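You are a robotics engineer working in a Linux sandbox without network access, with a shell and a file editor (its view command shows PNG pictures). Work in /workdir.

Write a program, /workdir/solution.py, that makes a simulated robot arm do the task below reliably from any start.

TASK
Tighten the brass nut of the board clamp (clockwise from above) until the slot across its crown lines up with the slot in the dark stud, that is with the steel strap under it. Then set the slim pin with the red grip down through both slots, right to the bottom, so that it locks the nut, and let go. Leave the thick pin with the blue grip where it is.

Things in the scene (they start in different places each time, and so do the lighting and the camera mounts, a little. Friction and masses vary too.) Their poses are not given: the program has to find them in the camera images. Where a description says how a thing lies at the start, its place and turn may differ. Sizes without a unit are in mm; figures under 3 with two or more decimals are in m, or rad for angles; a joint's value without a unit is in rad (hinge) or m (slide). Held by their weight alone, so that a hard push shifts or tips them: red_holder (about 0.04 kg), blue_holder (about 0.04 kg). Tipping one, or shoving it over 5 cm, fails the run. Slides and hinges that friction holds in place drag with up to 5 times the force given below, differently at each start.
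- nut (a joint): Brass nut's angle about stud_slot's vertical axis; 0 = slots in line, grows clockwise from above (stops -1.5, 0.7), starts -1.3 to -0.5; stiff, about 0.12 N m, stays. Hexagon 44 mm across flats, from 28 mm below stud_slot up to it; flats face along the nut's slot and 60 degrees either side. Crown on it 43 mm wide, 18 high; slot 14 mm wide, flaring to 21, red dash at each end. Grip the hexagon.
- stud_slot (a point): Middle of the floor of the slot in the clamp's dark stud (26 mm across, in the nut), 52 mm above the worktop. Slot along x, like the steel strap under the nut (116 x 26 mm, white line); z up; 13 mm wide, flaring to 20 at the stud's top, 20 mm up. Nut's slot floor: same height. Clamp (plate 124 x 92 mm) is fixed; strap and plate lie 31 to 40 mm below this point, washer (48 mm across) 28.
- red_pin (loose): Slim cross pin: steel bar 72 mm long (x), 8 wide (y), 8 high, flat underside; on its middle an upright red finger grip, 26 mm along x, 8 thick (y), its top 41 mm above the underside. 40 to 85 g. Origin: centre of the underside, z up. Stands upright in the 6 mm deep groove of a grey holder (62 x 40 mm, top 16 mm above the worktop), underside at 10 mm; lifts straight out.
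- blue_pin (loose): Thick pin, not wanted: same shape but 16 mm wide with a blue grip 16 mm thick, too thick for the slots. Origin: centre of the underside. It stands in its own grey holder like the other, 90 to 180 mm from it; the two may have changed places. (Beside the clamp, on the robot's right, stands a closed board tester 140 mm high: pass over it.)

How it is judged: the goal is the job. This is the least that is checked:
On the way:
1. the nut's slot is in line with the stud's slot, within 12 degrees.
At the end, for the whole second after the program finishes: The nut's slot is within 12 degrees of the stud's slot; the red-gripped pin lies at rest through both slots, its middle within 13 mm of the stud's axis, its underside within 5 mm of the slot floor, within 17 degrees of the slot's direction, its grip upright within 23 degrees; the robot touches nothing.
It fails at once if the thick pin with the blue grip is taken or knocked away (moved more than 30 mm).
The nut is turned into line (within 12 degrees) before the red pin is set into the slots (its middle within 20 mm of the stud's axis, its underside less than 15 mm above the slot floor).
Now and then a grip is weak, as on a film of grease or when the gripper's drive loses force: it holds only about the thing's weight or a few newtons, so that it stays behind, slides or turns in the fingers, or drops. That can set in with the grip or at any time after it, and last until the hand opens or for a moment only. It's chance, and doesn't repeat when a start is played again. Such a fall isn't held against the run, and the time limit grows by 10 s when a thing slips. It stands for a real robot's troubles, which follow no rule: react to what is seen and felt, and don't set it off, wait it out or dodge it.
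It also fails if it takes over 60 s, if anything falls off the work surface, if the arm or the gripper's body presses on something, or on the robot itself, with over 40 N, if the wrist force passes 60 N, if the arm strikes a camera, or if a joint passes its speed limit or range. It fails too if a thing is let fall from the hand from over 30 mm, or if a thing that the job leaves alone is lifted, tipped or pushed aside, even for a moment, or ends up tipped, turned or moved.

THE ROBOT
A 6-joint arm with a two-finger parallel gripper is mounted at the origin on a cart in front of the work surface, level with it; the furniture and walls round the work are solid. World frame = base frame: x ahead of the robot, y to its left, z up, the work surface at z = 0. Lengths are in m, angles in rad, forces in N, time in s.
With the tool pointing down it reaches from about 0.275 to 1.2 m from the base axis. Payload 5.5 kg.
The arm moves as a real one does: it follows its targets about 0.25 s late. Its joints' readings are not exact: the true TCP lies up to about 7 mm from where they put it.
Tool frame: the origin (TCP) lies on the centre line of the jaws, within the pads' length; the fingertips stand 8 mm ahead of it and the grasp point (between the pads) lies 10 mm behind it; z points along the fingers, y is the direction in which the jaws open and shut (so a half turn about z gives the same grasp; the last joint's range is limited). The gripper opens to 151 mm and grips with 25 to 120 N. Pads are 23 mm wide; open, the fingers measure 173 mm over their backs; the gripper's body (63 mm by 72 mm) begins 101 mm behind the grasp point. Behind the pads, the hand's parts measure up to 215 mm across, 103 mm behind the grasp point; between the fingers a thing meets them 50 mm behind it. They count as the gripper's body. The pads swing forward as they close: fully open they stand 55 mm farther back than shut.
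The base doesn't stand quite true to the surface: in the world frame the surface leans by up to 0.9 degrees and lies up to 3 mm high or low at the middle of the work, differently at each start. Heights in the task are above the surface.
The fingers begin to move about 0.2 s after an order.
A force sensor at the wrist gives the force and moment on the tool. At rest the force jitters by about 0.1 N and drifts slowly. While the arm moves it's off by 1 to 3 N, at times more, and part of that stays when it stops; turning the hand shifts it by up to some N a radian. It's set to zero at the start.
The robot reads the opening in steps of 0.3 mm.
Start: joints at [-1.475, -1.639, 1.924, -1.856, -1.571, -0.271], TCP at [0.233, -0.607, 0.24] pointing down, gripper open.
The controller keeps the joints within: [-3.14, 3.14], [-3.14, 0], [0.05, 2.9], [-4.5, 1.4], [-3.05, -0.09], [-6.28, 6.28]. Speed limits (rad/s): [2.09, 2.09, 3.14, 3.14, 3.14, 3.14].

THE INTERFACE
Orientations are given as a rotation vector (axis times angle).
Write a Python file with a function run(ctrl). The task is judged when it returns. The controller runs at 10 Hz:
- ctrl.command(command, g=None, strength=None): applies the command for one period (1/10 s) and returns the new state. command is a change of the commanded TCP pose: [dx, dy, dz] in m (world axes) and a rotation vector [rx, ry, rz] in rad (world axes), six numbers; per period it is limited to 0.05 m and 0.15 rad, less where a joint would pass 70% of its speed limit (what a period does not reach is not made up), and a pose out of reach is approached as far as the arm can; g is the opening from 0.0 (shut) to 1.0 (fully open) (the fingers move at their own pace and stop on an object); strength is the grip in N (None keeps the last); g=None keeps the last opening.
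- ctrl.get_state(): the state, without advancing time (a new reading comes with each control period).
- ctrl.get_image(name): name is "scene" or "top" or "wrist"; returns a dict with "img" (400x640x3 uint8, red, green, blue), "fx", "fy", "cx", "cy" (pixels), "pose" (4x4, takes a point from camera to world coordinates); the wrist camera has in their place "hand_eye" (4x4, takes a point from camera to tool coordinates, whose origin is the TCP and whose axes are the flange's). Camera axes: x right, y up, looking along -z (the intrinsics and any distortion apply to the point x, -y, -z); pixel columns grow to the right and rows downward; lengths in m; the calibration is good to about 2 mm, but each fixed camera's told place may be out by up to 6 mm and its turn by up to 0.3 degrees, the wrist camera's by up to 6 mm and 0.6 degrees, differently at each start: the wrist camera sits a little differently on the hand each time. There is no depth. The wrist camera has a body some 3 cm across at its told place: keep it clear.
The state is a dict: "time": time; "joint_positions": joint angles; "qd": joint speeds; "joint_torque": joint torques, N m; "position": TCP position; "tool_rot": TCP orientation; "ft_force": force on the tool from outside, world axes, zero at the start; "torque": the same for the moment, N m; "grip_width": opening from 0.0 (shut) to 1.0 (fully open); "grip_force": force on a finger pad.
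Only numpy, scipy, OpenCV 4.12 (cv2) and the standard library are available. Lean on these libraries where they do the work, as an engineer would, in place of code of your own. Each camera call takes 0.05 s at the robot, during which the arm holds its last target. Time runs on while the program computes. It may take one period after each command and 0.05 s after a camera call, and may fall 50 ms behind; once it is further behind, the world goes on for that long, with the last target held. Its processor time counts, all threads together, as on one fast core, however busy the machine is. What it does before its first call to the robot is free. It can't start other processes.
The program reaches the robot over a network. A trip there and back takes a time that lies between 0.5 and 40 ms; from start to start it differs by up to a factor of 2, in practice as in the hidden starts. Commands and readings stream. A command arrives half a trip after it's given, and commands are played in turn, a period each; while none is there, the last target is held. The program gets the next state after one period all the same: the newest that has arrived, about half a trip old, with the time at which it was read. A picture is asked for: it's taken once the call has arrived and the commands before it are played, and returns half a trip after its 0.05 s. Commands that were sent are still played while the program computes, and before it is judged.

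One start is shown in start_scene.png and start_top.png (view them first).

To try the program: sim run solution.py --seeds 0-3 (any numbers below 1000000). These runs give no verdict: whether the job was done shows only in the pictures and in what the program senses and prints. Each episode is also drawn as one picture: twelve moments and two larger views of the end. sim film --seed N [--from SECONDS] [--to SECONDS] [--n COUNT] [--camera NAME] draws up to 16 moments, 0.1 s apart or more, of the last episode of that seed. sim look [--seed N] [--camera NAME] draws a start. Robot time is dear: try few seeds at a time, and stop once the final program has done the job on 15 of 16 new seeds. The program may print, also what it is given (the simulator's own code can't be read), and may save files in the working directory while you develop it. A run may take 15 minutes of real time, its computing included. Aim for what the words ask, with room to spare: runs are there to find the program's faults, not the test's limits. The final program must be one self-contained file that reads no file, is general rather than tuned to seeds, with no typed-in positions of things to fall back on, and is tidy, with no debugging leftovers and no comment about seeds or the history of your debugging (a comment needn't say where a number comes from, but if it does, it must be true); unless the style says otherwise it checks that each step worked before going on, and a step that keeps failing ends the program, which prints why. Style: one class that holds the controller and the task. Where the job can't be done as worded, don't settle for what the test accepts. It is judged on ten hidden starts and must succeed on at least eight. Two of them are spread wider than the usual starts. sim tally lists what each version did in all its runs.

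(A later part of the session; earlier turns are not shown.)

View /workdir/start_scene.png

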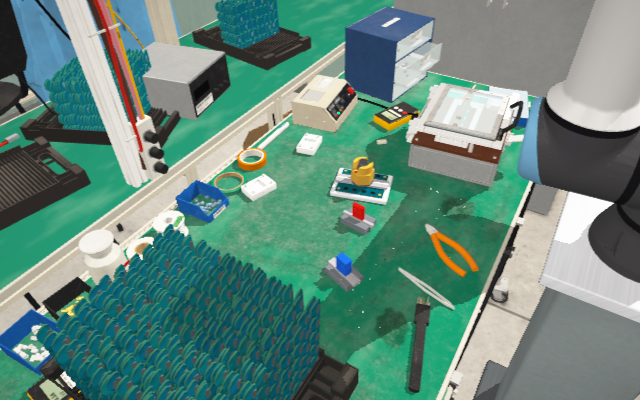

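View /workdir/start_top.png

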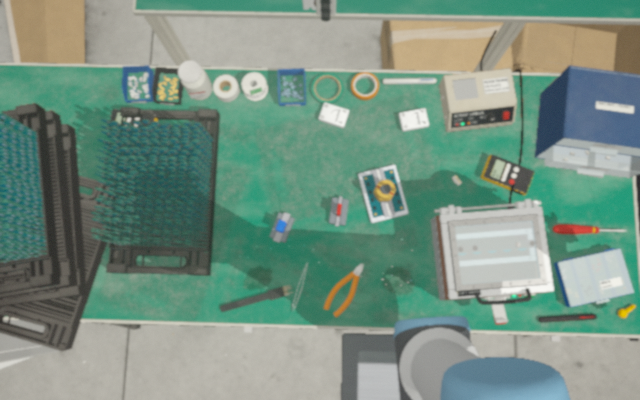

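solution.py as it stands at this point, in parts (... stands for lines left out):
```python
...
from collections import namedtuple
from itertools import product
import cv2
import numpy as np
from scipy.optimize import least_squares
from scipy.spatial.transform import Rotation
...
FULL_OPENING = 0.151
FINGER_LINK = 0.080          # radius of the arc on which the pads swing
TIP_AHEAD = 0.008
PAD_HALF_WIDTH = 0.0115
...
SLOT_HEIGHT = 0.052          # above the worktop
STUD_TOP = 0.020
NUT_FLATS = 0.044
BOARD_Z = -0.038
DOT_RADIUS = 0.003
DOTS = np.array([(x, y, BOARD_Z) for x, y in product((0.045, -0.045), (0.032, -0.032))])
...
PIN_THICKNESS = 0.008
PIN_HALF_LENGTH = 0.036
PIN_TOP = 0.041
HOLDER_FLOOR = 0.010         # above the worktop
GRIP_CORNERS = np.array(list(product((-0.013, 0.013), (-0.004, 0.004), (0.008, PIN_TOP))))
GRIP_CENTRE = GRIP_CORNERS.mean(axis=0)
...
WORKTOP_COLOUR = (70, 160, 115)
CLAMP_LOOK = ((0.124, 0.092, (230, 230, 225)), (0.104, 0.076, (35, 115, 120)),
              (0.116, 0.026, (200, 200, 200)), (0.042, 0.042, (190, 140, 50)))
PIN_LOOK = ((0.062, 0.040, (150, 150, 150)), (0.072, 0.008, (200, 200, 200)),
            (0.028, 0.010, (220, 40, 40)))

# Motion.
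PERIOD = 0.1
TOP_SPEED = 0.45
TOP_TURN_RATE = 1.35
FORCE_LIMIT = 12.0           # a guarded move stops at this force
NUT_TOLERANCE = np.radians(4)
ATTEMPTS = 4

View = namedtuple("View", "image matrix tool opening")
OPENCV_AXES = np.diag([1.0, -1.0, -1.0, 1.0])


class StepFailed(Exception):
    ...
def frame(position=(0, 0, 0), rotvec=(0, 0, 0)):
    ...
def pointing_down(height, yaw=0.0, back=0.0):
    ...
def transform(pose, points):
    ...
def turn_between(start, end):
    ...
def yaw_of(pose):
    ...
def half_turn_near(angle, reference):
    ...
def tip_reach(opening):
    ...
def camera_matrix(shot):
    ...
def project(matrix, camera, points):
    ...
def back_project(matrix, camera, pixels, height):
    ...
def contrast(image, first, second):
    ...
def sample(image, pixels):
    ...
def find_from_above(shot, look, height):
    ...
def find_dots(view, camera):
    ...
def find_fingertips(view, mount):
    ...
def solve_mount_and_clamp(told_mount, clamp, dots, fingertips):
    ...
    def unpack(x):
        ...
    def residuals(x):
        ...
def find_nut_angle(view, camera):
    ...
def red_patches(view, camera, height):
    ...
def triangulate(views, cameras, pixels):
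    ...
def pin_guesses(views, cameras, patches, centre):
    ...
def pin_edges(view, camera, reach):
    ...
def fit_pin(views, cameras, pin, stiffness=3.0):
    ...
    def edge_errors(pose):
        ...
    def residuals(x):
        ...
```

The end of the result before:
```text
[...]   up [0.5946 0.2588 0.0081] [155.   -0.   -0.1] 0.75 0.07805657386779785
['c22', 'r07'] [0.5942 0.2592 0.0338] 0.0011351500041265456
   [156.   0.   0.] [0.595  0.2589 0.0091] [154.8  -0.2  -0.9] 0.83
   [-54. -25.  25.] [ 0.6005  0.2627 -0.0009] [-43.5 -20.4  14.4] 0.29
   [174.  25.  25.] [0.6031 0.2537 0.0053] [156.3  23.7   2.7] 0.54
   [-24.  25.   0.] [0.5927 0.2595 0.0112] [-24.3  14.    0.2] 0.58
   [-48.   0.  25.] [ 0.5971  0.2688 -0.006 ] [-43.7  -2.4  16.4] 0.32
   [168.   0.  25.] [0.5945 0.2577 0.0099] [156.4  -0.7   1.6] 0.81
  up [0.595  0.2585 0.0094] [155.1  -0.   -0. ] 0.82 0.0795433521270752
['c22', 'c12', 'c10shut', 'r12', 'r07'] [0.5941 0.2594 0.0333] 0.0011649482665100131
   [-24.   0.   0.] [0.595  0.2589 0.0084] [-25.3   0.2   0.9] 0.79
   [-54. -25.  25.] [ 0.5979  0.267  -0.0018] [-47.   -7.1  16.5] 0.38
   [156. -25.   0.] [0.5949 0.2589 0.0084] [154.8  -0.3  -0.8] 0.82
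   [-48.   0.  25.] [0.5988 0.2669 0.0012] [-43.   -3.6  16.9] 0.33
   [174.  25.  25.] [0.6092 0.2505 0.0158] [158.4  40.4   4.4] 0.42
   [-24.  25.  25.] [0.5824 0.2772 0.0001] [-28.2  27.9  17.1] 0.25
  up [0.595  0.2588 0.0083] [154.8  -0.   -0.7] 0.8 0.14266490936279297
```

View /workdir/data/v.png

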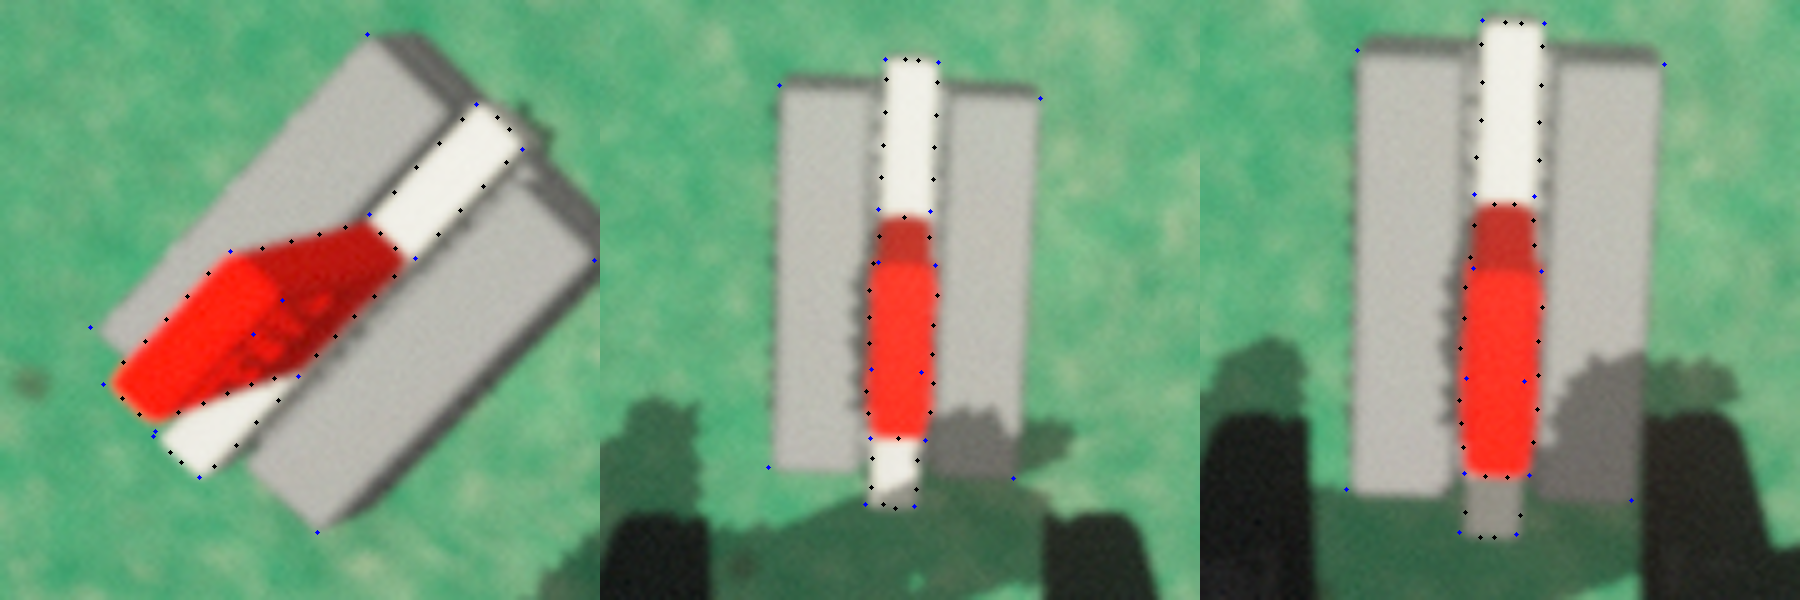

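```bash
cd /workdir; cat >> solution.py <<'E'


class NutLocker:
    """Holds the controller and carries out the task."""

    def __init__(self, ctrl):
        self.ctrl = ctrl
        self.state = ctrl.get_state()
        self.target = self.tool()
        self.told_mount = self.mount = self.clamp = None
        self.dots, self.clamp_views = [], []
        self.nut_angle = None

    def run(self):
        pin_place = self.survey()
        self.align_nut()
        self.lock_nut(pin_place)

    def report(self, message):
        print(f"{self.state['time']:5.1f} s  {message}")

    # ---- Moving ----

    def tool(self):
        return frame(self.state["position"], self.state["tool_rot"])

    def opening(self):
        return self.state["grip_width"] * FULL_OPENING

    def step(self, pose, opening=None, strength=None):
        change = np.r_[pose[:3, 3] - self.target[:3, 3], turn_between(self.target, pose)]
        share = None if opening is None else opening / FULL_OPENING
        self.state = self.ctrl.command(change, share, strength)
        self.target = pose

    def path(self, goal, speed, turn_rate=TOP_TURN_RATE):
        """Poses, a period apart, on the straight way to the goal, with a ramp at each end."""
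        start = self.target
        shift, turn = goal[:3, 3] - start[:3, 3], turn_between(start, goal)
        duration = max(np.linalg.norm(shift) / speed, np.linalg.norm(turn) / turn_rate)
        pace = np.convolve(np.ones(int(duration / PERIOD) + 1), np.ones(3))
        for share in np.cumsum(pace) / pace.sum():
            yield frame(start[:3, 3] + share * shift, share * turn) @ frame(-start[:3, 3]) @ start

    def move(self, goal, speed=TOP_SPEED, opening=None, limit=BUMP_FORCE, settle=False):
        """Move in a straight line. Stops and returns False on meeting a force over the limit."""
        rest = self.state["ft_force"]
        poses = list(self.path(goal, speed))
        for count, pose in enumerate(poses + [goal] * (10 if settle else 0)):
            if count >= len(poses) and self.arrived():
                break
            self.step(pose, opening)
            if np.linalg.norm(self.state["ft_force"] - rest) > limit:
                for pose in self.path(self.tool(), 10 * TOP_SPEED):
                    self.step(pose)
                return False
        return True

    def arrived(self):
        tool = self.tool()
        return (np.linalg.norm(tool[:3, 3] - self.target[:3, 3]) < 0.0004
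                and np.linalg.norm(turn_between(tool, self.target)) < 0.002)

    def travel(self, goal, **options):
        """Move through what should be free space."""
        if not self.move(goal, **options):
            raise StepFailed("the hand bumped into something on its way")

    def give_way(self, poses, rest, **grip):
        """Follow the poses while yielding to the force on the tool."""
        offset = np.zeros(3)
        for pose in poses:
            force = self.state["ft_force"] - rest
            offset += COMPLIANCE * (force - np.clip(force, -2, 2))
            self.step(frame(offset) @ pose, **grip)

    def grip(self, strength, rest):
        """Close the fingers until they stop, and return the width of what they hold."""
        self.give_way([self.target] * 4, rest, opening=0.0, strength=strength)
        for _ in range(10):
            before = self.opening()
            self.give_way([self.target], rest)
            if abs(self.opening() - before) < 0.0005:
                break
        return self.opening()

    def release(self, opening):
        for _ in range(12):
            self.step(self.target, opening)
            if self.opening() > opening - 0.002:
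                return
        raise StepFailed("the fingers do not open")

    # ---- Looking ----

    def look_from(self, pose, opening=None):
        self.travel(pose, opening=opening, settle=True)
        shot = self.ctrl.get_image("wrist")
        self.state = self.ctrl.get_state()
        if self.mount is None:
            self.told_mount = self.mount = shot["hand_eye"] @ OPENCV_AXES
        return View(shot["img"], camera_matrix(shot), self.tool(), self.opening())

    def camera(self, view):
        """The wrist camera's pose in the clamp's frame."""
        return np.linalg.inv(self.clamp) @ view.tool @ self.mount

    def survey(self):
        """Find the clamp and the red pin roughly, and return the pin's pose."""
        shot = self.ctrl.get_image("top")
        clamp, clamp_score = find_from_above(shot, CLAMP_LOOK, 0.020)
        pin, pin_score = find_from_above(shot, PIN_LOOK, 0.025)
        if min(clamp_score, pin_score) < 0.5:
            raise StepFailed("the top camera does not show both the clamp and the red pin")
        self.clamp = clamp @ frame((0, 0, SLOT_HEIGHT - 0.020))
        return pin @ frame((0, 0, HOLDER_FLOOR - 0.025))

    def inspect_clamp(self, height, yaw, opening):
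        """Look at the clamp; refine its pose and the camera's mount, and measure the nut."""
        for back in (0.035, 0.020, 0.045):
            view = self.look_from(self.clamp @ pointing_down(height, yaw, back), opening)
            dots = find_dots(view, self.camera(view))
            if len(dots) >= 3:
                self.calibrate(view, dots)
                self.nut_angle = find_nut_angle(view, self.camera(view))
                if self.nut_angle is not None:
                    self.report(f"nut is {np.degrees(self.nut_angle):.1f} degrees out of line")
                    return
            yaw += 0.3
        raise StepFailed("cannot make out the clamp and its nut with the wrist camera")

    def calibrate(self, view, dots):
        self.clamp_views.append(view)
        self.dots += [(view, *dot) for dot in dots]
        self.mount, self.clamp = solve_mount_and_clamp(self.told_mount, self.clamp, self.dots, [])
        if len(self.clamp_views) > 1:
            tips = [(v, *edge) for v in self.clamp_views for edge in find_fingertips(v, self.mount)]
            self.mount, self.clamp = solve_mount_and_clamp(
                self.told_mount, self.clamp, self.dots, tips)

    def locate_pin(self, near, opening):
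        """The pin's pose from two views over its rough pose, or None if it is not seen there."""
        yaw = half_turn_near(yaw_of(near), yaw_of(self.clamp))
        place = frame(near[:3, 3], (0, 0, yaw))
        side = np.sign(transform(np.linalg.inv(place), self.target[:3, 3])[1] + 1e-9)
        height = max(0.085, self.clamp[2, 3] + 0.050 - place[2, 3])
        views = [self.look_from(place @ frame((0, y, 0)) @ pointing_down(height, 0, 0.035), opening)
                 for y in (0.055 * side, -0.025 * side)]
        cameras = [view.tool @ self.mount for view in views]
        expected = transform(place, GRIP_CENTRE)
        best = (0.5, None)
        for pair in product(*(red_patches(v, c, expected[2]) for v, c in zip(views, cameras))):
            patches = [pixels for _, pixels in pair]
            centre, miss = triangulate(views, cameras, [pixels.mean(axis=0) for pixels in patches])
            if miss < 0.005 and np.linalg.norm(centre - expected) < 0.09:
                for guess in pin_guesses(views, cameras, patches, centre):
                    pin, score = fit_pin(views, cameras, guess)
                    if score > best[0]:
                        best = (score, pin)
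        pin = best[1]
        if pin is not None and pin[2, 2] > np.cos(np.radians(5)):
            yaw = half_turn_near(yaw_of(pin), yaw_of(self.clamp))
            pin, _ = fit_pin(views, cameras, frame(pin[:3, 3], (0, 0, yaw)), stiffness=300)
        return pin

    # ---- The nut ----

    def align_nut(self):
        self.inspect_clamp(0.120, -0.8, FULL_OPENING)
        self.inspect_clamp(0.060, self.nut_angle - np.pi / 6, NUT_OPENING)
        for _ in range(ATTEMPTS):
            self.turn_nut()
            self.inspect_clamp(0.055, 0.0, NUT_OPENING)
            if abs(self.nut_angle) < NUT_TOLERANCE:
                return
        raise StepFailed("the nut does not come into line")

    def turn_nut(self):
        """Take the hexagon by the flats 60 degrees from its slot and turn it into line."""
        yaw = self.nut_angle - np.pi / 6
        height = -0.020 + tip_reach(NUT_FLATS)
        self.travel(self.clamp @ pointing_down(STUD_TOP + 0.020, yaw), opening=NUT_OPENING, settle=True)
        if self.move(self.clamp @ pointing_down(height, yaw), 0.08, limit=TOUCH_FORCE, settle=True):
            rest = self.state["ft_force"]
            width = self.grip(25, rest)
            self.give_way([self.target] * 3, rest, strength=NUT_STRENGTH)
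            if abs(width - NUT_FLATS) < 0.004:
                goal = self.target @ frame(rotvec=(0, 0, self.nut_angle))
                self.give_way(list(self.path(goal, TOP_SPEED, 0.8)) + [goal] * 5, rest)
            else:
                self.report(f"the fingers closed to {width * 1000:.0f} mm, not on the flats")
            self.release(NUT_OPENING)
        else:
            self.report("the fingers struck something on the way down to the nut")
        self.travel(frame((0, 0, 0.055)) @ self.target, speed=0.2)

    # ---- The pin ----

    def lock_nut(self, near):
        for _ in range(ATTEMPTS + 1):
            pin = self.locate_pin(near, PIN_OPENING)
            if pin is None:
                raise StepFailed("cannot find the red pin")
            if self.is_seated(pin):
                self.report("the pin lies in both slots")
                return
            near = pin
            if self.pick(pin) and self.insert():
                near = self.clamp
        raise StepFailed("the pin keeps failing to reach the bottom of the slots")

    def is_seated(self, pin):
        pose = np.linalg.inv(self.clamp) @ pin
        self.report(f"pin at {pose[:3, 3].round(4)} {Rotation.from_matrix(pose[:3, :3]).as_euler('ZYX', degrees=True).round(1)}")
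        return (np.hypot(*pose[:2, 3]) < 0.007 and abs(pose[2, 3]) < 0.004
                and abs(pose[0, 0]) > np.cos(np.radians(10)) and pose[2, 2] > np.cos(np.radians(12)))

    def pick(self, pin):
        self.travel(pin @ pointing_down(PIN_TOP + 0.022), settle=True)
        if not self.move(pin @ pointing_down(PIN_GRASP), 0.08, limit=TOUCH_FORCE, settle=True):
            return False
        self.grip(PIN_STRENGTH, self.state["ft_force"])
        lifted = self.target.copy()
        lifted[2, 3] = self.clamp[2, 3] + CARRY_HEIGHT + PIN_GRASP
        self.travel(lifted, speed=0.15)
        return self.opening() > 0.005

    def insert(self):
        yaw = self.nut_angle / 2
        self.travel(self.clamp @ pointing_down(CARRY_HEIGHT + PIN_GRASP, yaw), speed=0.3, settle=True)
        if self.opening() < 0.005:
            return False
        if self.move(self.clamp @ pointing_down(PIN_GRASP + 0.005, yaw), 0.03, limit=SEAT_FORCE):
            self.move(self.clamp @ pointing_down(PIN_GRASP - 0.003, yaw), 0.008, limit=SEAT_FORCE, settle=True)
        self.release(PIN_OPENING)
        self.travel(frame((0, 0, 0.040)) @ self.target, speed=0.15)
        return True


def run(ctrl):
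    task = NutLocker(ctrl)
    try:
        task.run()
    except StepFailed as failure:
        task.report(f"stopped: {failure}")
E
python3 - <<'E'
s=open('/workdir/solution.py').read()
s=s.replace('''FORCE_LIMIT = 12.0           # a guarded move stops at this force
''','''BUMP_FORCE = 15.0
TOUCH_FORCE = 7.0
SEAT_FORCE = 4.0
COMPLIANCE = 1e-5            # m yielded per newton and period
NUT_OPENING = 0.066
NUT_STRENGTH = 60
PIN_OPENING = 0.034
PIN_STRENGTH = 35
PIN_GRASP = 0.033            # TCP above the pin's underside
CARRY_HEIGHT = 0.040         # pin's underside above the slot floor
''')
open('/workdir/solution.py','w').write(s)
E
cat > dev/rec.py <<'E'
import sys,pickle,time,glob,traceback
sys.path.insert(0,'/workdir')
import numpy as np
import solution as S
class Rec:
    def __init__(s,c): s.c=c;s.log=[];s.ims=[];s.task=None
    def get_state(s): return s.c.get_state()
    def get_image(s,n):
        d=s.c.get_image(n); s.ims.append((n,d,s.c.get_state())); return d
    def command(s,c,g=None,st=None):
        r=s.c.command(c,g,st); f=sys._getframe(2); names=[]
        while f and len(names)<4: names.append(f.f_code.co_name); f=f.f_back
        s.log.append((s.task.target[:3,3]+c[:3],g,r,names)); return r
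def run(ctrl,cls=None):
    r=Rec(ctrl); t=(cls or S.NutLocker)(r); r.task=t
    try: t.run()
    except S.StepFailed as e: print('stopped',e)
    finally:
        n=len(glob.glob('/workdir/data/r*.pkl'))
        pickle.dump(dict(log=r.log,ims=r.ims,clamp=t.clamp,mount=t.mount,told=t.told_mount),open('/workdir/data/r%03d.pkl'%n,'wb'))
        print('rec',n,'mount mm',((t.mount-t.told_mount)[:3,3]*1e3).round(1),'clamp',t.clamp[:3,3].round(4),S.Rotation.from_matrix(t.clamp[:3,:3]).as_rotvec().round(3))
E
cat > dev/show.py <<'E'
import sys,pickle,numpy as np
np.set_printoptions(precision=1,suppress=True,linewidth=220,floatmode='fixed')
D=pickle.load(open('data/r%03d.pkl'%int(sys.argv[1]),'rb')); a,b=float(sys.argv[2]),float(sys.argv[3]); C=np.linalg.inv(D['clamp'])
for p,g,s,n in D['log']:
    if a<=s['time']<=b: print('%.1f'%s['time'],(C[:3,:3]@s['position']+C[:3,3])*1e3,'err',(s['position']-p)*1e3,'F',s['ft_force'],'Tz %.2f w %.1f gf %.0f'%(s['torque'][2],s['grip_width']*151,s['grip_force']),'/'.join(n[:3]))
E
sim run dev/rec.py --seeds 1
```

```text
seed 1: ran (28.78 s, 1.09 s of it while the program computed)
  peaks (forces smoothed over 0.04 s; joint_speed as a share of its limit): {'wrist_N': 23.76, 'joint_speed': 0.49}
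  printed:
      3.7 s  nut is 61.5 degrees out of line
      5.8 s  nut is 60.9 degrees out of line
     13.4 s  nut is 0.6 degrees out of line
     16.2 s  pin at [ 0.0275  0.1866 -0.0453] [-45.   -0.   -0.1]
     27.4 s  pin at [-0.0002 -0.0003 -0.0031] [0.3 0.  0. ]
     27.4 s  the pin lies in both slots
    rec 0 mount mm [0.6 3.3 2.8] clamp [0.6353 0.0738 0.0557] [0.001 0.001 0.359]
seed 1 drawn, picture: /workdir/pics/film_3_1.png
1 run
```

View /workdir/pics/film_3_1.png

```bash
cd /workdir; python3 dev/show.py 0 7 12.2; python3 dev/show.py 0 17.5 25.2
```

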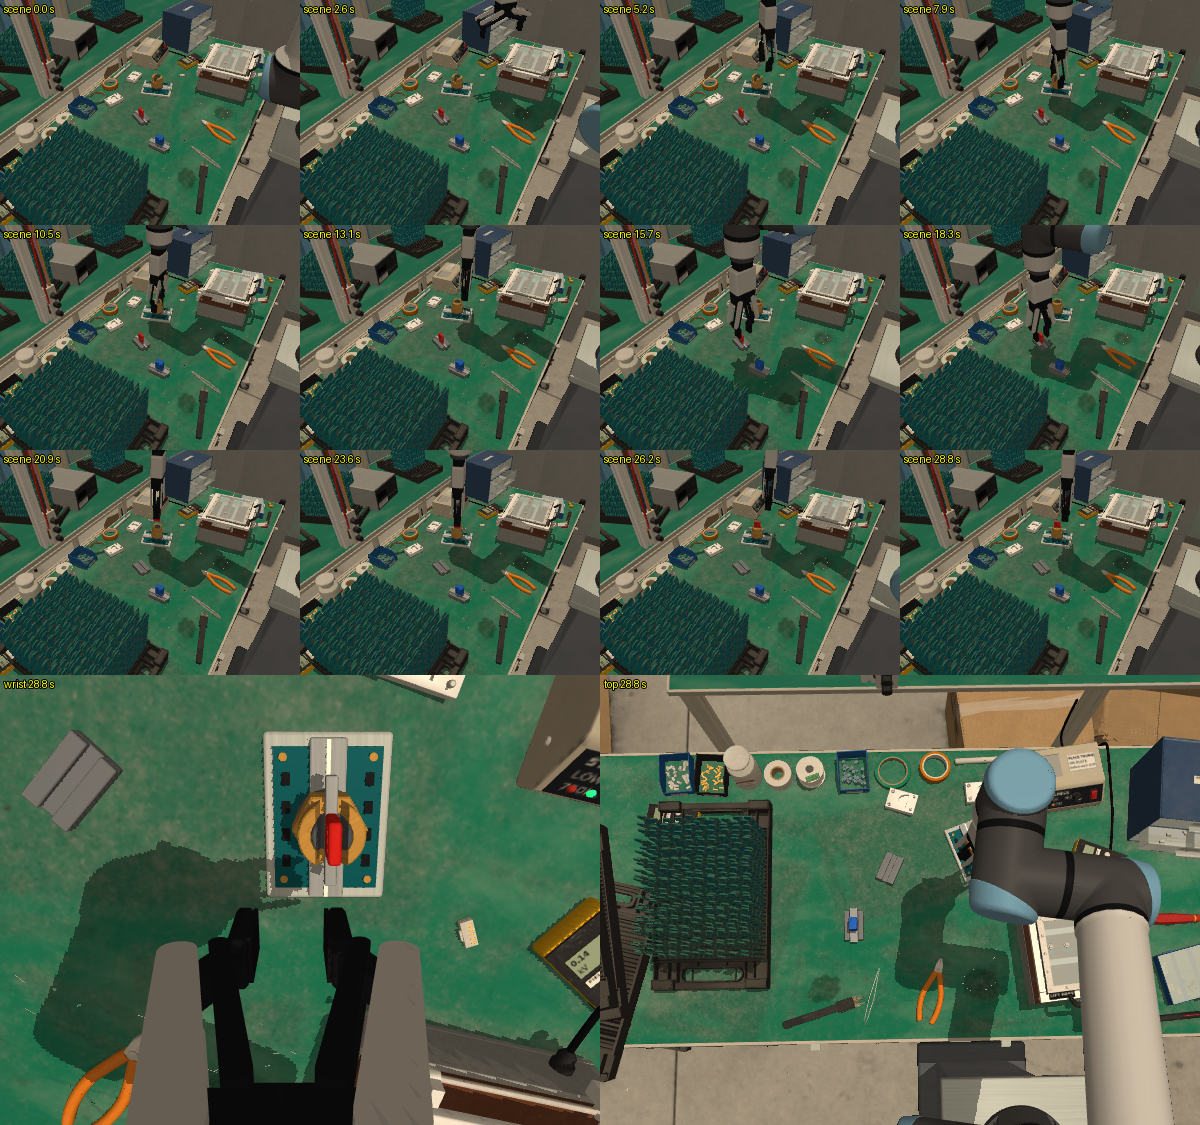

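```text
7.0 [ 0.3 -0.2 38.8] err [ 0.1 -0.1  7.1] F [0.5 0.8 0.6] Tz 0.01 w 65.9 gf 0 move/turn_nut/align_nut
7.1 [ 0.3 -0.1 36.4] err [ 0.1 -0.0 12.5] F [-0.4  1.6  1.0] Tz 0.01 w 65.9 gf 0 move/turn_nut/align_nut
7.2 [ 0.4 -0.2 32.0] err [ 0.2 -0.1 16.0] F [ 0.1  0.9 -0.0] Tz 0.00 w 65.9 gf 0 move/turn_nut/align_nut
7.3 [ 0.4 -0.2 25.9] err [ 0.2 -0.0 17.7] F [-0.5  0.1  0.5] Tz 0.01 w 65.9 gf 0 move/turn_nut/align_nut
7.4 [ 0.3 -0.1 18.9] err [ 0.2 -0.0 18.6] F [-0.1  0.6  0.2] Tz 0.01 w 65.9 gf 0 move/turn_nut/align_nut
7.5 [ 0.3 -0.1 11.5] err [ 0.2 -0.0 19.1] F [-0.4  0.8  0.7] Tz 0.01 w 65.9 gf 0 move/turn_nut/align_nut
7.6 [ 0.3 -0.1  3.8] err [ 0.2 -0.0 16.6] F [-0.5  0.7 -0.7] Tz 0.02 w 65.9 gf 0 move/turn_nut/align_nut
7.7 [ 0.2 -0.1 -3.2] err [ 0.1 -0.0 12.3] F [0.3 0.8 0.4] Tz 0.01 w 65.9 gf 0 move/turn_nut/align_nut
7.8 [ 0.1 -0.0 -8.6] err [-0.0 -0.0  6.8] F [-0.5  1.0  1.0] Tz 0.01 w 65.9 gf 0 move/turn_nut/align_nut
7.9 [  0.1  -0.0 -12.0] err [-0.1 -0.0  3.4] F [-0.4  0.4  0.1] Tz 0.01 w 65.9 gf 0 move/turn_nut/align_nut
8.0 [  0.1  -0.0 -13.8] err [-0.0  0.0  1.7] F [0.2 0.9 0.5] Tz 0.00 w 65.9 gf 0 move/turn_nut/align_nut
8.1 [  0.1  -0.1 -14.7] err [-0.0 -0.0  0.8] F [0.2 0.8 0.5] Tz 0.01 w 65.9 gf 0 move/turn_nut/align_nut
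8.2 [  0.1  -0.0 -15.1] err [-0.0  0.0  0.4] F [0.3 1.0 0.1] Tz 0.00 w 65.9 gf 0 move/turn_nut/align_nut
8.3 [  0.2  -0.1 -15.3] err [ 0.0 -0.0  0.2] F [0.0 0.7 0.4] Tz 0.01 w 65.9 gf 0 give_way/grip/turn_nut
8.4 [  0.1  -0.0 -15.4] err [-0.0  0.0  0.1] F [0.2 0.7 0.5] Tz 0.01 w 65.9 gf 0 give_way/grip/turn_nut
8.5 [  0.2  -0.1 -15.4] err [0.0 0.0 0.1] F [0.0 0.8 0.4] Tz 0.01 w 53.1 gf 0 give_way/grip/turn_nut
8.6 [  0.1   0.1 -15.3] err [-0.1  0.1  0.2] F [-6.3  2.0 11.0] Tz 0.22 w 43.3 gf 24 give_way/grip/turn_nut
8.7 [  0.1   0.1 -15.2] err [-0.0  0.1  0.1] F [-5.7  1.7 10.0] Tz 0.21 w 43.3 gf 24 give_way/grip/turn_nut
8.8 [  0.2   0.0 -14.9] err [0.1 0.1 0.4] F [-9.9  1.9 18.4] Tz 0.22 w 41.9 gf 60 give_way/turn_nut/align_nut
8.9 [  0.1   0.0 -14.9] err [0.1 0.1 0.2] F [-8.8  2.0 16.1] Tz 0.20 w 41.9 gf 60 give_way/turn_nut/align_nut
9.0 [  0.1   0.0 -14.9] err [0.2 0.1 0.1] F [-6.7  1.9 12.8] Tz 0.21 w 41.9 gf 60 give_way/turn_nut/align_nut
9.1 [  0.1   0.1 -14.9] err [0.2 0.1 0.0] F [-4.4  1.7  9.3] Tz 0.26 w 41.9 gf 60 give_way/turn_nut/align_nut
9.2 [  0.0   0.1 -14.8] err [0.2 0.1 0.0] F [-2.1  1.7  6.2] Tz 0.27 w 41.9 gf 61 give_way/turn_nut/align_nut
9.3 [  0.0   0.1 -14.8] err [ 0.2  0.1 -0.0] F [-0.6  1.9  2.6] Tz 0.27 w 41.9 gf 61 give_way/turn_nut/align_nut
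9.4 [ -0.0   0.1 -14.8] err [ 0.1  0.1 -0.0] F [0.3 1.8 0.4] Tz 0.27 w 41.9 gf 61 give_way/turn_nut/align_nut
9.5 [  0.0   0.1 -14.8] err [0.1 0.1 0.0] F [0.9 1.7 0.0] Tz 0.28 w 41.9 gf 61 give_way/turn_nut/align_nut
9.6 [ -0.0   0.1 -14.8] err [0.1 0.1 0.0] F [ 0.9  1.7 -0.1] Tz 0.28 w 41.9 gf 61 give_way/turn_nut/align_nut
9.7 [ -0.0   0.1 -14.7] err [0.1 0.1 0.0] F [ 1.6  1.7 -0.5] Tz 0.28 w 41.9 gf 61 give_way/turn_nut/align_nut
9.8 [ -0.0   0.1 -14.7] err [0.1 0.1 0.0] F [ 2.1  1.6 -0.1] Tz 0.28 w 41.9 gf 61 give_way/turn_nut/align_nut
9.9 [ -0.0   0.1 -14.8] err [0.1 0.1 0.0] F [ 1.1  2.3 -1.2] Tz 0.27 w 41.9 gf 61 give_way/turn_nut/align_nut
10.0 [ -0.0   0.1 -14.8] err [0.1 0.1 0.0] F [ 1.6  2.6 -1.3] Tz 0.28 w 41.9 gf 61 give_way/turn_nut/align_nut
10.1 [ -0.0   0.1 -14.7] err [0.1 0.1 0.0] F [ 1.8  1.9 -0.1] Tz 0.27 w 41.9 gf 61 give_way/turn_nut/align_nut
10.2 [ -0.0   0.1 -14.8] err [0.1 0.1 0.0] F [ 2.0  1.5 -0.1] Tz 0.27 w 41.9 gf 61 give_way/turn_nut/align_nut
10.3 [ -0.0   0.2 -14.7] err [0.1 0.1 0.0] F [ 2.3  1.7 -0.6] Tz 0.28 w 41.9 gf 62 give_way/turn_nut/align_nut
10.4 [ -0.0   0.2 -14.8] err [0.1 0.2 0.0] F [ 1.1  2.5 -0.9] Tz 0.27 w 41.9 gf 62 give_way/turn_nut/align_nut
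10.5 [ -0.0   0.2 -14.8] err [0.1 0.2 0.0] F [ 1.9  2.0 -1.0] Tz 0.27 w 41.9 gf 62 give_way/turn_nut/align_nut
10.6 [ -0.0   0.2 -14.8] err [0.1 0.2 0.0] F [ 2.3  2.8 -1.3] Tz 0.27 w 41.9 gf 62 give_way/turn_nut/align_nut
10.7 [ -0.0   0.2 -14.7] err [0.1 0.2 0.0] F [ 1.2  2.7 -0.2] Tz 0.26 w 41.9 gf 62 give_way/turn_nut/align_nut
10.8 [ -0.0   0.2 -14.7] err [0.1 0.2 0.0] F [ 1.2  3.5 -0.4] Tz 0.27 w 41.9 gf 62 give_way/turn_nut/align_nut
10.9 [ -0.0   0.2 -14.8] err [0.1 0.2 0.0] F [ 1.9  3.4 -0.3] Tz 0.27 w 41.9 gf 62 give_way/turn_nut/align_nut
11.0 [ -0.0   0.2 -14.7] err [0.1 0.2 0.0] F [ 1.7  3.2 -0.4] Tz 0.27 w 41.9 gf 62 give_way/turn_nut/align_nut
11.1 [ -0.0   0.2 -14.7] err [0.1 0.2 0.0] F [ 1.8  3.3 -0.5] Tz 0.26 w 41.9 gf 62 give_way/turn_nut/align_nut
11.2 [ -0.0   0.2 -14.8] err [0.1 0.2 0.0] F [ 1.8  3.3 -0.4] Tz 0.26 w 41.9 gf 62 release/turn_nut/align_nut
11.3 [ -0.0   0.2 -14.7] err [0.1 0.2 0.0] F [ 1.7  3.3 -0.5] Tz 0.26 w 41.9 gf 62 release/turn_nut/align_nut
11.4 [ -0.2   0.2 -14.9] err [-0.1  0.1 -0.2] F [ 0.8  0.6 -0.1] Tz 0.02 w 54.8 gf 0 release/turn_nut/align_nut
11.5 [ -0.1   0.1 -14.8] err [ 0.0  0.0 -0.0] F [0.8 0.4 0.1] Tz 0.01 w 65.9 gf 0 release/turn_nut/align_nut
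11.6 [ -0.2   0.1 -14.6] err [-0.0  0.0 -6.0] F [ 0.3  0.4 -0.6] Tz 0.01 w 65.9 gf 0 move/travel/turn_nut
11.7 [ -0.3   0.1 -12.8] err [ -0.2   0.0 -16.4] F [ 0.5 -0.4 -0.8] Tz 0.00 w 65.9 gf 0 move/travel/turn_nut
11.8 [-0.3  0.2 -7.3] err [ -0.2   0.0 -29.2] F [ 0.4  0.8 -0.9] Tz 0.01 w 65.9 gf 0 move/travel/turn_nut
11.9 [-0.2  0.1  2.8] err [ -0.1   0.0 -31.3] F [ 0.5  1.0 -0.0] Tz 0.01 w 65.9 gf 0 move/travel/turn_nut
12.0 [ 0.1  0.0 15.1] err [  0.3  -0.0 -25.1] F [ 2.3 -0.5 -0.2] Tz 0.01 w 65.9 gf 0 move/travel/turn_nut
12.1 [ 0.1 -0.1 25.9] err [  3.1   0.9 -15.5] F [ 1.0  1.2 -0.2] Tz 0.01 w 65.9 gf 0 move/travel/look_from
17.6 [ 27.6 186.7  16.9] err [0.0 0.1 6.7] F [0.2 0.9 0.2] Tz 0.01 w 34.1 gf 0 move/pick/lock_nut
17.7 [ 27.7 186.6  14.6] err [ 0.1  0.0 12.0] F [-0.2  0.7  0.3] Tz 0.01 w 34.1 gf 0 move/pick/lock_nut
17.8 [ 27.7 186.6  10.4] err [ 0.2  0.0 15.2] F [0.1 0.9 0.6] Tz 0.01 w 34.1 gf 0 move/pick/lock_nut
17.9 [ 27.7 186.6   4.6] err [ 0.1  0.0 14.5] F [1.6 0.8 0.9] Tz 0.01 w 34.1 gf 0 move/pick/lock_nut
18.0 [ 27.6 186.6  -1.3] err [ 0.1  0.0 11.1] F [ 0.3  0.8 -0.5] Tz 0.00 w 34.1 gf 0 move/pick/lock_nut
18.1 [ 27.5 186.6  -6.1] err [-0.0 -0.0  6.2] F [ 0.6  1.0 -0.3] Tz 0.02 w 34.1 gf 0 move/pick/lock_nut
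18.2 [ 27.5 186.6  -9.2] err [-0.1 -0.0  3.1] F [0.4 0.2 0.1] Tz 0.01 w 34.1 gf 0 move/pick/lock_nut
18.3 [ 27.5 186.6 -10.8] err [-0.1 -0.0  1.5] F [0.8 0.2 0.3] Tz 0.00 w 34.1 gf 0 move/pick/lock_nut
18.4 [ 27.5 186.6 -11.6] err [-0.1 -0.0  0.7] F [0.3 0.1 0.3] Tz 0.00 w 34.1 gf 0 move/pick/lock_nut
18.5 [ 27.5 186.6 -12.0] err [-0.0 -0.0  0.3] F [ 0.1 -0.0  0.4] Tz -0.00 w 34.1 gf 0 move/pick/lock_nut
18.6 [ 27.5 186.6 -12.2] err [-0.0  0.0  0.2] F [ 0.1 -0.0  0.2] Tz 0.01 w 34.1 gf 0 give_way/grip/pick
18.7 [ 27.5 186.6 -12.3] err [-0.0 -0.0  0.1] F [0.3 0.1 0.3] Tz 0.01 w 34.1 gf 0 give_way/grip/pick
18.8 [ 27.5 186.6 -12.3] err [0.0 0.0 0.0] F [ 0.3 -0.0  0.2] Tz 0.01 w 21.0 gf 0 give_way/grip/pick
18.9 [ 27.7 186.6 -12.2] err [0.1 0.0 0.2] F [-5.6  1.4 19.3] Tz 0.00 w 5.6 gf 35 give_way/grip/pick
19.0 [ 27.9 186.5 -12.0] err [0.4 0.1 0.2] F [0.6 0.3 4.1] Tz 0.01 w 5.6 gf 36 give_way/grip/pick
19.1 [ 27.8 186.6 -11.9] err [ 0.3  0.1 -4.4] F [0.5 0.1 0.2] Tz -0.00 w 5.6 gf 35 move/travel/pick
19.2 [ 27.4 186.6 -10.7] err [ -0.1  -0.1 -12.7] F [-0.4 -0.4 -1.3] Tz 0.00 w 5.6 gf 35 move/travel/pick
19.3 [ 27.3 186.6  -6.5] err [ -0.2  -0.1 -22.6] F [ 0.9 -0.3 -1.7] Tz 0.01 w 5.6 gf 35 move/travel/pick
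19.4 [ 27.3 186.7   1.4] err [ -0.2  -0.0 -28.8] F [ 0.7  0.3 -1.8] Tz 0.01 w 5.6 gf 35 move/travel/pick
19.5 [ 27.5 186.6  12.3] err [  0.0  -0.0 -32.1] F [ 0.8 -0.4 -0.8] Tz 0.01 w 5.6 gf 35 move/travel/pick
19.6 [ 27.7 186.6  24.9] err [  0.2   0.0 -33.7] F [ 0.7  0.2 -1.4] Tz 0.01 w 5.6 gf 35 move/travel/pick
19.7 [ 27.8 186.6  38.2] err [  0.3   0.0 -29.8] F [-1.4  0.2 -0.0] Tz 0.01 w 5.6 gf 35 move/travel/pick
19.8 [ 27.9 186.6  50.6] err [  0.4   0.1 -22.2] F [ 1.0 -0.3  0.2] Tz 0.01 w 5.6 gf 35 move/travel/pick
19.9 [ 27.8 186.5  60.3] err [ -1.5   8.7 -12.4] F [ 0.1  0.5 -0.6] Tz 0.00 w 5.6 gf 35 move/travel/insert
20.0 [ 27.4 183.7  66.5] err [-4.7 23.5 -6.2] F [0.0 1.9 0.2] Tz 0.00 w 5.6 gf 35 move/travel/insert
20.1 [ 26.1 175.5  69.7] err [-8.8 41.7 -3.0] F [-2.1  2.3  0.1] Tz -0.01 w 5.6 gf 35 move/travel/insert
20.2 [ 24.0 160.5  71.3] err [-11.1  53.3  -1.4] F [-0.8  2.5  0.9] Tz 0.01 w 5.6 gf 35 move/travel/insert
20.3 [ 21.2 139.9  72.1] err [-12.2  59.4  -0.7] F [ 1.6  2.4 -0.4] Tz 0.01 w 5.6 gf 35 move/travel/insert
20.4 [ 18.0 116.3  72.5] err [-12.6  62.5  -0.3] F [-0.1  1.2  0.0] Tz 0.02 w 5.6 gf 35 move/travel/insert
20.5 [14.5 91.0 72.7] err [-12.8  64.0  -0.2] F [ 2.0  0.7 -2.9] Tz 0.01 w 5.6 gf 35 move/travel/insert
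20.6 [10.8 65.3 72.8] err [-11.0  56.1  -0.1] F [ 0.2 -0.2 -0.5] Tz 0.02 w 5.6 gf 35 move/travel/insert
20.7 [ 7.2 41.7 72.9] err [-7.9 41.6 -0.1] F [-0.4 -1.2 -1.1] Tz 0.01 w 5.6 gf 35 move/travel/insert
20.8 [ 4.2 23.4 72.9] err [-4.3 23.4 -0.1] F [ 0.3 -1.3 -1.3] Tz 0.01 w 5.6 gf 35 move/travel/insert
20.9 [ 2.2 11.9 72.9] err [-2.1 11.9 -0.1] F [ 0.1 -1.0 -0.8] Tz 0.02 w 5.6 gf 35 move/travel/insert
21.0 [ 1.1  5.8 72.9] err [-1.0  5.8 -0.1] F [ 0.1  0.2 -0.9] Tz 0.01 w 5.6 gf 35 move/travel/insert
21.1 [ 0.5  2.7 73.0] err [-0.5  2.7 -0.0] F [ 0.1  0.1 -0.5] Tz 0.01 w 5.6 gf 35 move/travel/insert
21.2 [ 0.2  1.3 72.9] err [-0.3  1.3 -0.1] F [ 0.6  0.5 -1.0] Tz 0.01 w 5.6 gf 35 move/travel/insert
21.3 [ 0.1  0.6 73.0] err [-0.2  0.6 -0.0] F [ 0.4  0.8 -0.9] Tz 0.01 w 5.6 gf 35 move/travel/insert
21.4 [ 0.0  0.3 72.9] err [-0.1  0.3 -0.1] F [ 0.4  0.7 -0.8] Tz 0.02 w 5.6 gf 35 move/travel/insert
21.5 [-0.0  0.2 72.9] err [-0.1  0.1  0.9] F [ 0.2  0.8 -0.4] Tz 0.02 w 5.6 gf 35 move/insert/lock_nut
21.6 [-0.0  0.1 72.6] err [-0.0  0.1  2.6] F [ 0.3  0.7 -0.4] Tz 0.01 w 5.6 gf 35 move/insert/lock_nut
21.7 [-0.0  0.0 71.8] err [-0.0  0.0  4.6] F [ 0.3  0.8 -0.2] Tz 0.01 w 5.6 gf 35 move/insert/lock_nut
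21.8 [-0.0  0.0 70.1] err [-0.0  0.0  5.9] F [ 0.3  0.7 -0.2] Tz 0.01 w 5.6 gf 35 move/insert/lock_nut
21.9 [-0.0  0.0 67.9] err [-0.0 -0.0  6.5] F [0.2 0.8 0.2] Tz 0.02 w 5.6 gf 35 move/insert/lock_nut
22.0 [-0.0  0.0 65.3] err [-0.0  0.0  6.9] F [-0.1  0.7 -0.8] Tz 0.01 w 5.6 gf 35 move/insert/lock_nut
22.1 [-0.0  0.0 62.5] err [-0.0  0.0  7.0] F [ 0.7  0.4 -0.6] Tz 0.01 w 5.6 gf 35 move/insert/lock_nut
22.2 [-0.0  0.0 59.6] err [-0.0  0.0  7.1] F [ 0.5  0.9 -0.6] Tz 0.01 w 5.6 gf 35 move/insert/lock_nut
22.3 [-0.0  0.0 56.8] err [-0.0 -0.0  7.1] F [ 1.0  0.9 -0.2] Tz 0.01 w 5.6 gf 35 move/insert/lock_nut
22.4 [-0.0  0.0 53.9] err [-0.0 -0.0  7.1] F [ 0.1  0.5 -0.4] Tz 0.01 w 5.6 gf 35 move/insert/lock_nut
22.5 [-0.0  0.0 51.0] err [-0.0 -0.0  7.1] F [ 0.6  0.4 -0.5] Tz 0.01 w 5.6 gf 35 move/insert/lock_nut
22.6 [-0.0  0.0 48.0] err [-0.0  0.0  7.1] F [ 0.6  0.8 -0.1] Tz 0.01 w 5.6 gf 35 move/insert/lock_nut
22.7 [-0.0  0.0 45.2] err [-0.0  0.0  6.2] F [ 0.3  0.4 -0.0] Tz 0.01 w 5.6 gf 35 move/insert/lock_nut
22.8 [-0.1  0.1 42.5] err [-0.1  0.0  4.5] F [ 0.4  0.6 -0.1] Tz 0.01 w 5.6 gf 35 move/insert/lock_nut
22.9 [-0.1  0.0 40.5] err [-0.1  0.0  2.8] F [ 0.9  1.1 -0.1] Tz 0.01 w 5.6 gf 35 move/insert/lock_nut
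23.0 [-0.1  0.0 39.1] err [-0.1  0.0  1.9] F [0.5 1.2 0.0] Tz 0.02 w 5.6 gf 35 move/insert/lock_nut
23.1 [-0.1  0.1 38.2] err [-0.1  0.0  1.8] F [ 0.0  1.2 -0.3] Tz 0.02 w 5.6 gf 35 move/insert/lock_nut
23.2 [-0.0  0.0 37.5] err [-0.1  0.0  1.9] F [ 0.3  0.8 -0.2] Tz 0.01 w 5.6 gf 35 move/insert/lock_nut
23.3 [-0.1  0.0 36.7] err [-0.1 -0.0  1.9] F [ 0.4  1.1 -0.3] Tz 0.01 w 5.6 gf 35 move/insert/lock_nut
23.4 [-0.1  0.0 35.9] err [-0.1  0.0  1.9] F [ 0.1  0.8 -0.1] Tz 0.02 w 5.6 gf 35 move/insert/lock_nut
23.5 [-0.1  0.0 35.1] err [-0.1 -0.0  1.9] F [ 0.3  1.0 -0.3] Tz 0.01 w 5.6 gf 35 move/insert/lock_nut
23.6 [-0.0  0.0 34.3] err [-0.1  0.0  1.9] F [ 0.2  1.1 -0.5] Tz 0.02 w 5.6 gf 35 move/insert/lock_nut
23.7 [-0.1  0.0 33.5] err [-0.1  0.0  1.9] F [ 0.2  0.7 -0.4] Tz 0.01 w 5.6 gf 35 move/insert/lock_nut
23.8 [-0.0  0.0 32.7] err [-0.0  0.0  1.9] F [ 0.4  0.9 -0.3] Tz 0.01 w 5.6 gf 35 move/insert/lock_nut
23.9 [-0.1  0.0 31.9] err [-0.1  0.0  1.7] F [ 0.3  0.8 -0.4] Tz 0.01 w 5.6 gf 35 move/insert/lock_nut
24.0 [-0.1  0.0 31.2] err [-0.1  0.0  1.2] F [ 0.6  0.9 -0.7] Tz 0.02 w 5.6 gf 35 move/insert/lock_nut
24.1 [-0.0  0.0 30.7] err [-0.0  0.0  0.7] F [ 0.3  0.8 -0.9] Tz 0.01 w 5.6 gf 35 move/insert/lock_nut
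24.2 [-0.1  0.0 30.3] err [-0.1  0.0  0.3] F [ 0.1  0.7 -0.5] Tz 0.01 w 5.6 gf 35 move/insert/lock_nut
24.3 [-0.0  0.0 30.1] err [-0.0  0.0  0.1] F [0.2 0.9 0.4] Tz 0.02 w 5.6 gf 35 release/insert/lock_nut
24.4 [ 0.0  0.0 30.1] err [0.0 0.0 0.1] F [-0.1  0.8  1.0] Tz 0.01 w 5.6 gf 35 release/insert/lock_nut
24.5 [-0.0  0.0 30.0] err [-0.0  0.0  0.0] F [0.1 0.8 0.1] Tz 0.01 w 18.4 gf 0 release/insert/lock_nut
24.6 [-0.0  0.0 30.0] err [-0.0  0.0  0.0] F [0.1 0.8 0.1] Tz 0.02 w 33.2 gf 0 release/insert/lock_nut
24.7 [-0.0  0.0 30.1] err [-0.0  0.0 -4.3] F [ 0.1  0.9 -0.4] Tz 0.01 w 34.1 gf 0 move/travel/insert
24.8 [-0.1  0.0 31.4] err [ -0.1  -0.0 -11.9] F [ 0.8  1.2 -1.1] Tz 0.01 w 34.1 gf 0 move/travel/insert
24.9 [-0.2  0.1 35.4] err [ -0.2   0.0 -21.3] F [ 0.6  0.5 -0.5] Tz -0.00 w 34.1 gf 0 move/travel/insert
25.0 [-0.1  0.1 42.8] err [ -0.1   0.0 -22.7] F [ 0.6  0.5 -1.5] Tz 0.01 w 34.1 gf 0 move/travel/insert
25.1 [ 0.1 -0.0 51.8] err [  0.1  -0.0 -18.2] F [0.2 0.7 0.1] Tz 0.01 w 34.1 gf 0 move/travel/insert
25.2 [ 0.0 -0.3 59.6] err [  2.4  10.3 -12.9] F [1.0 1.6 0.6] Tz 0.01 w 34.1 gf 0 move/travel/look_from
```

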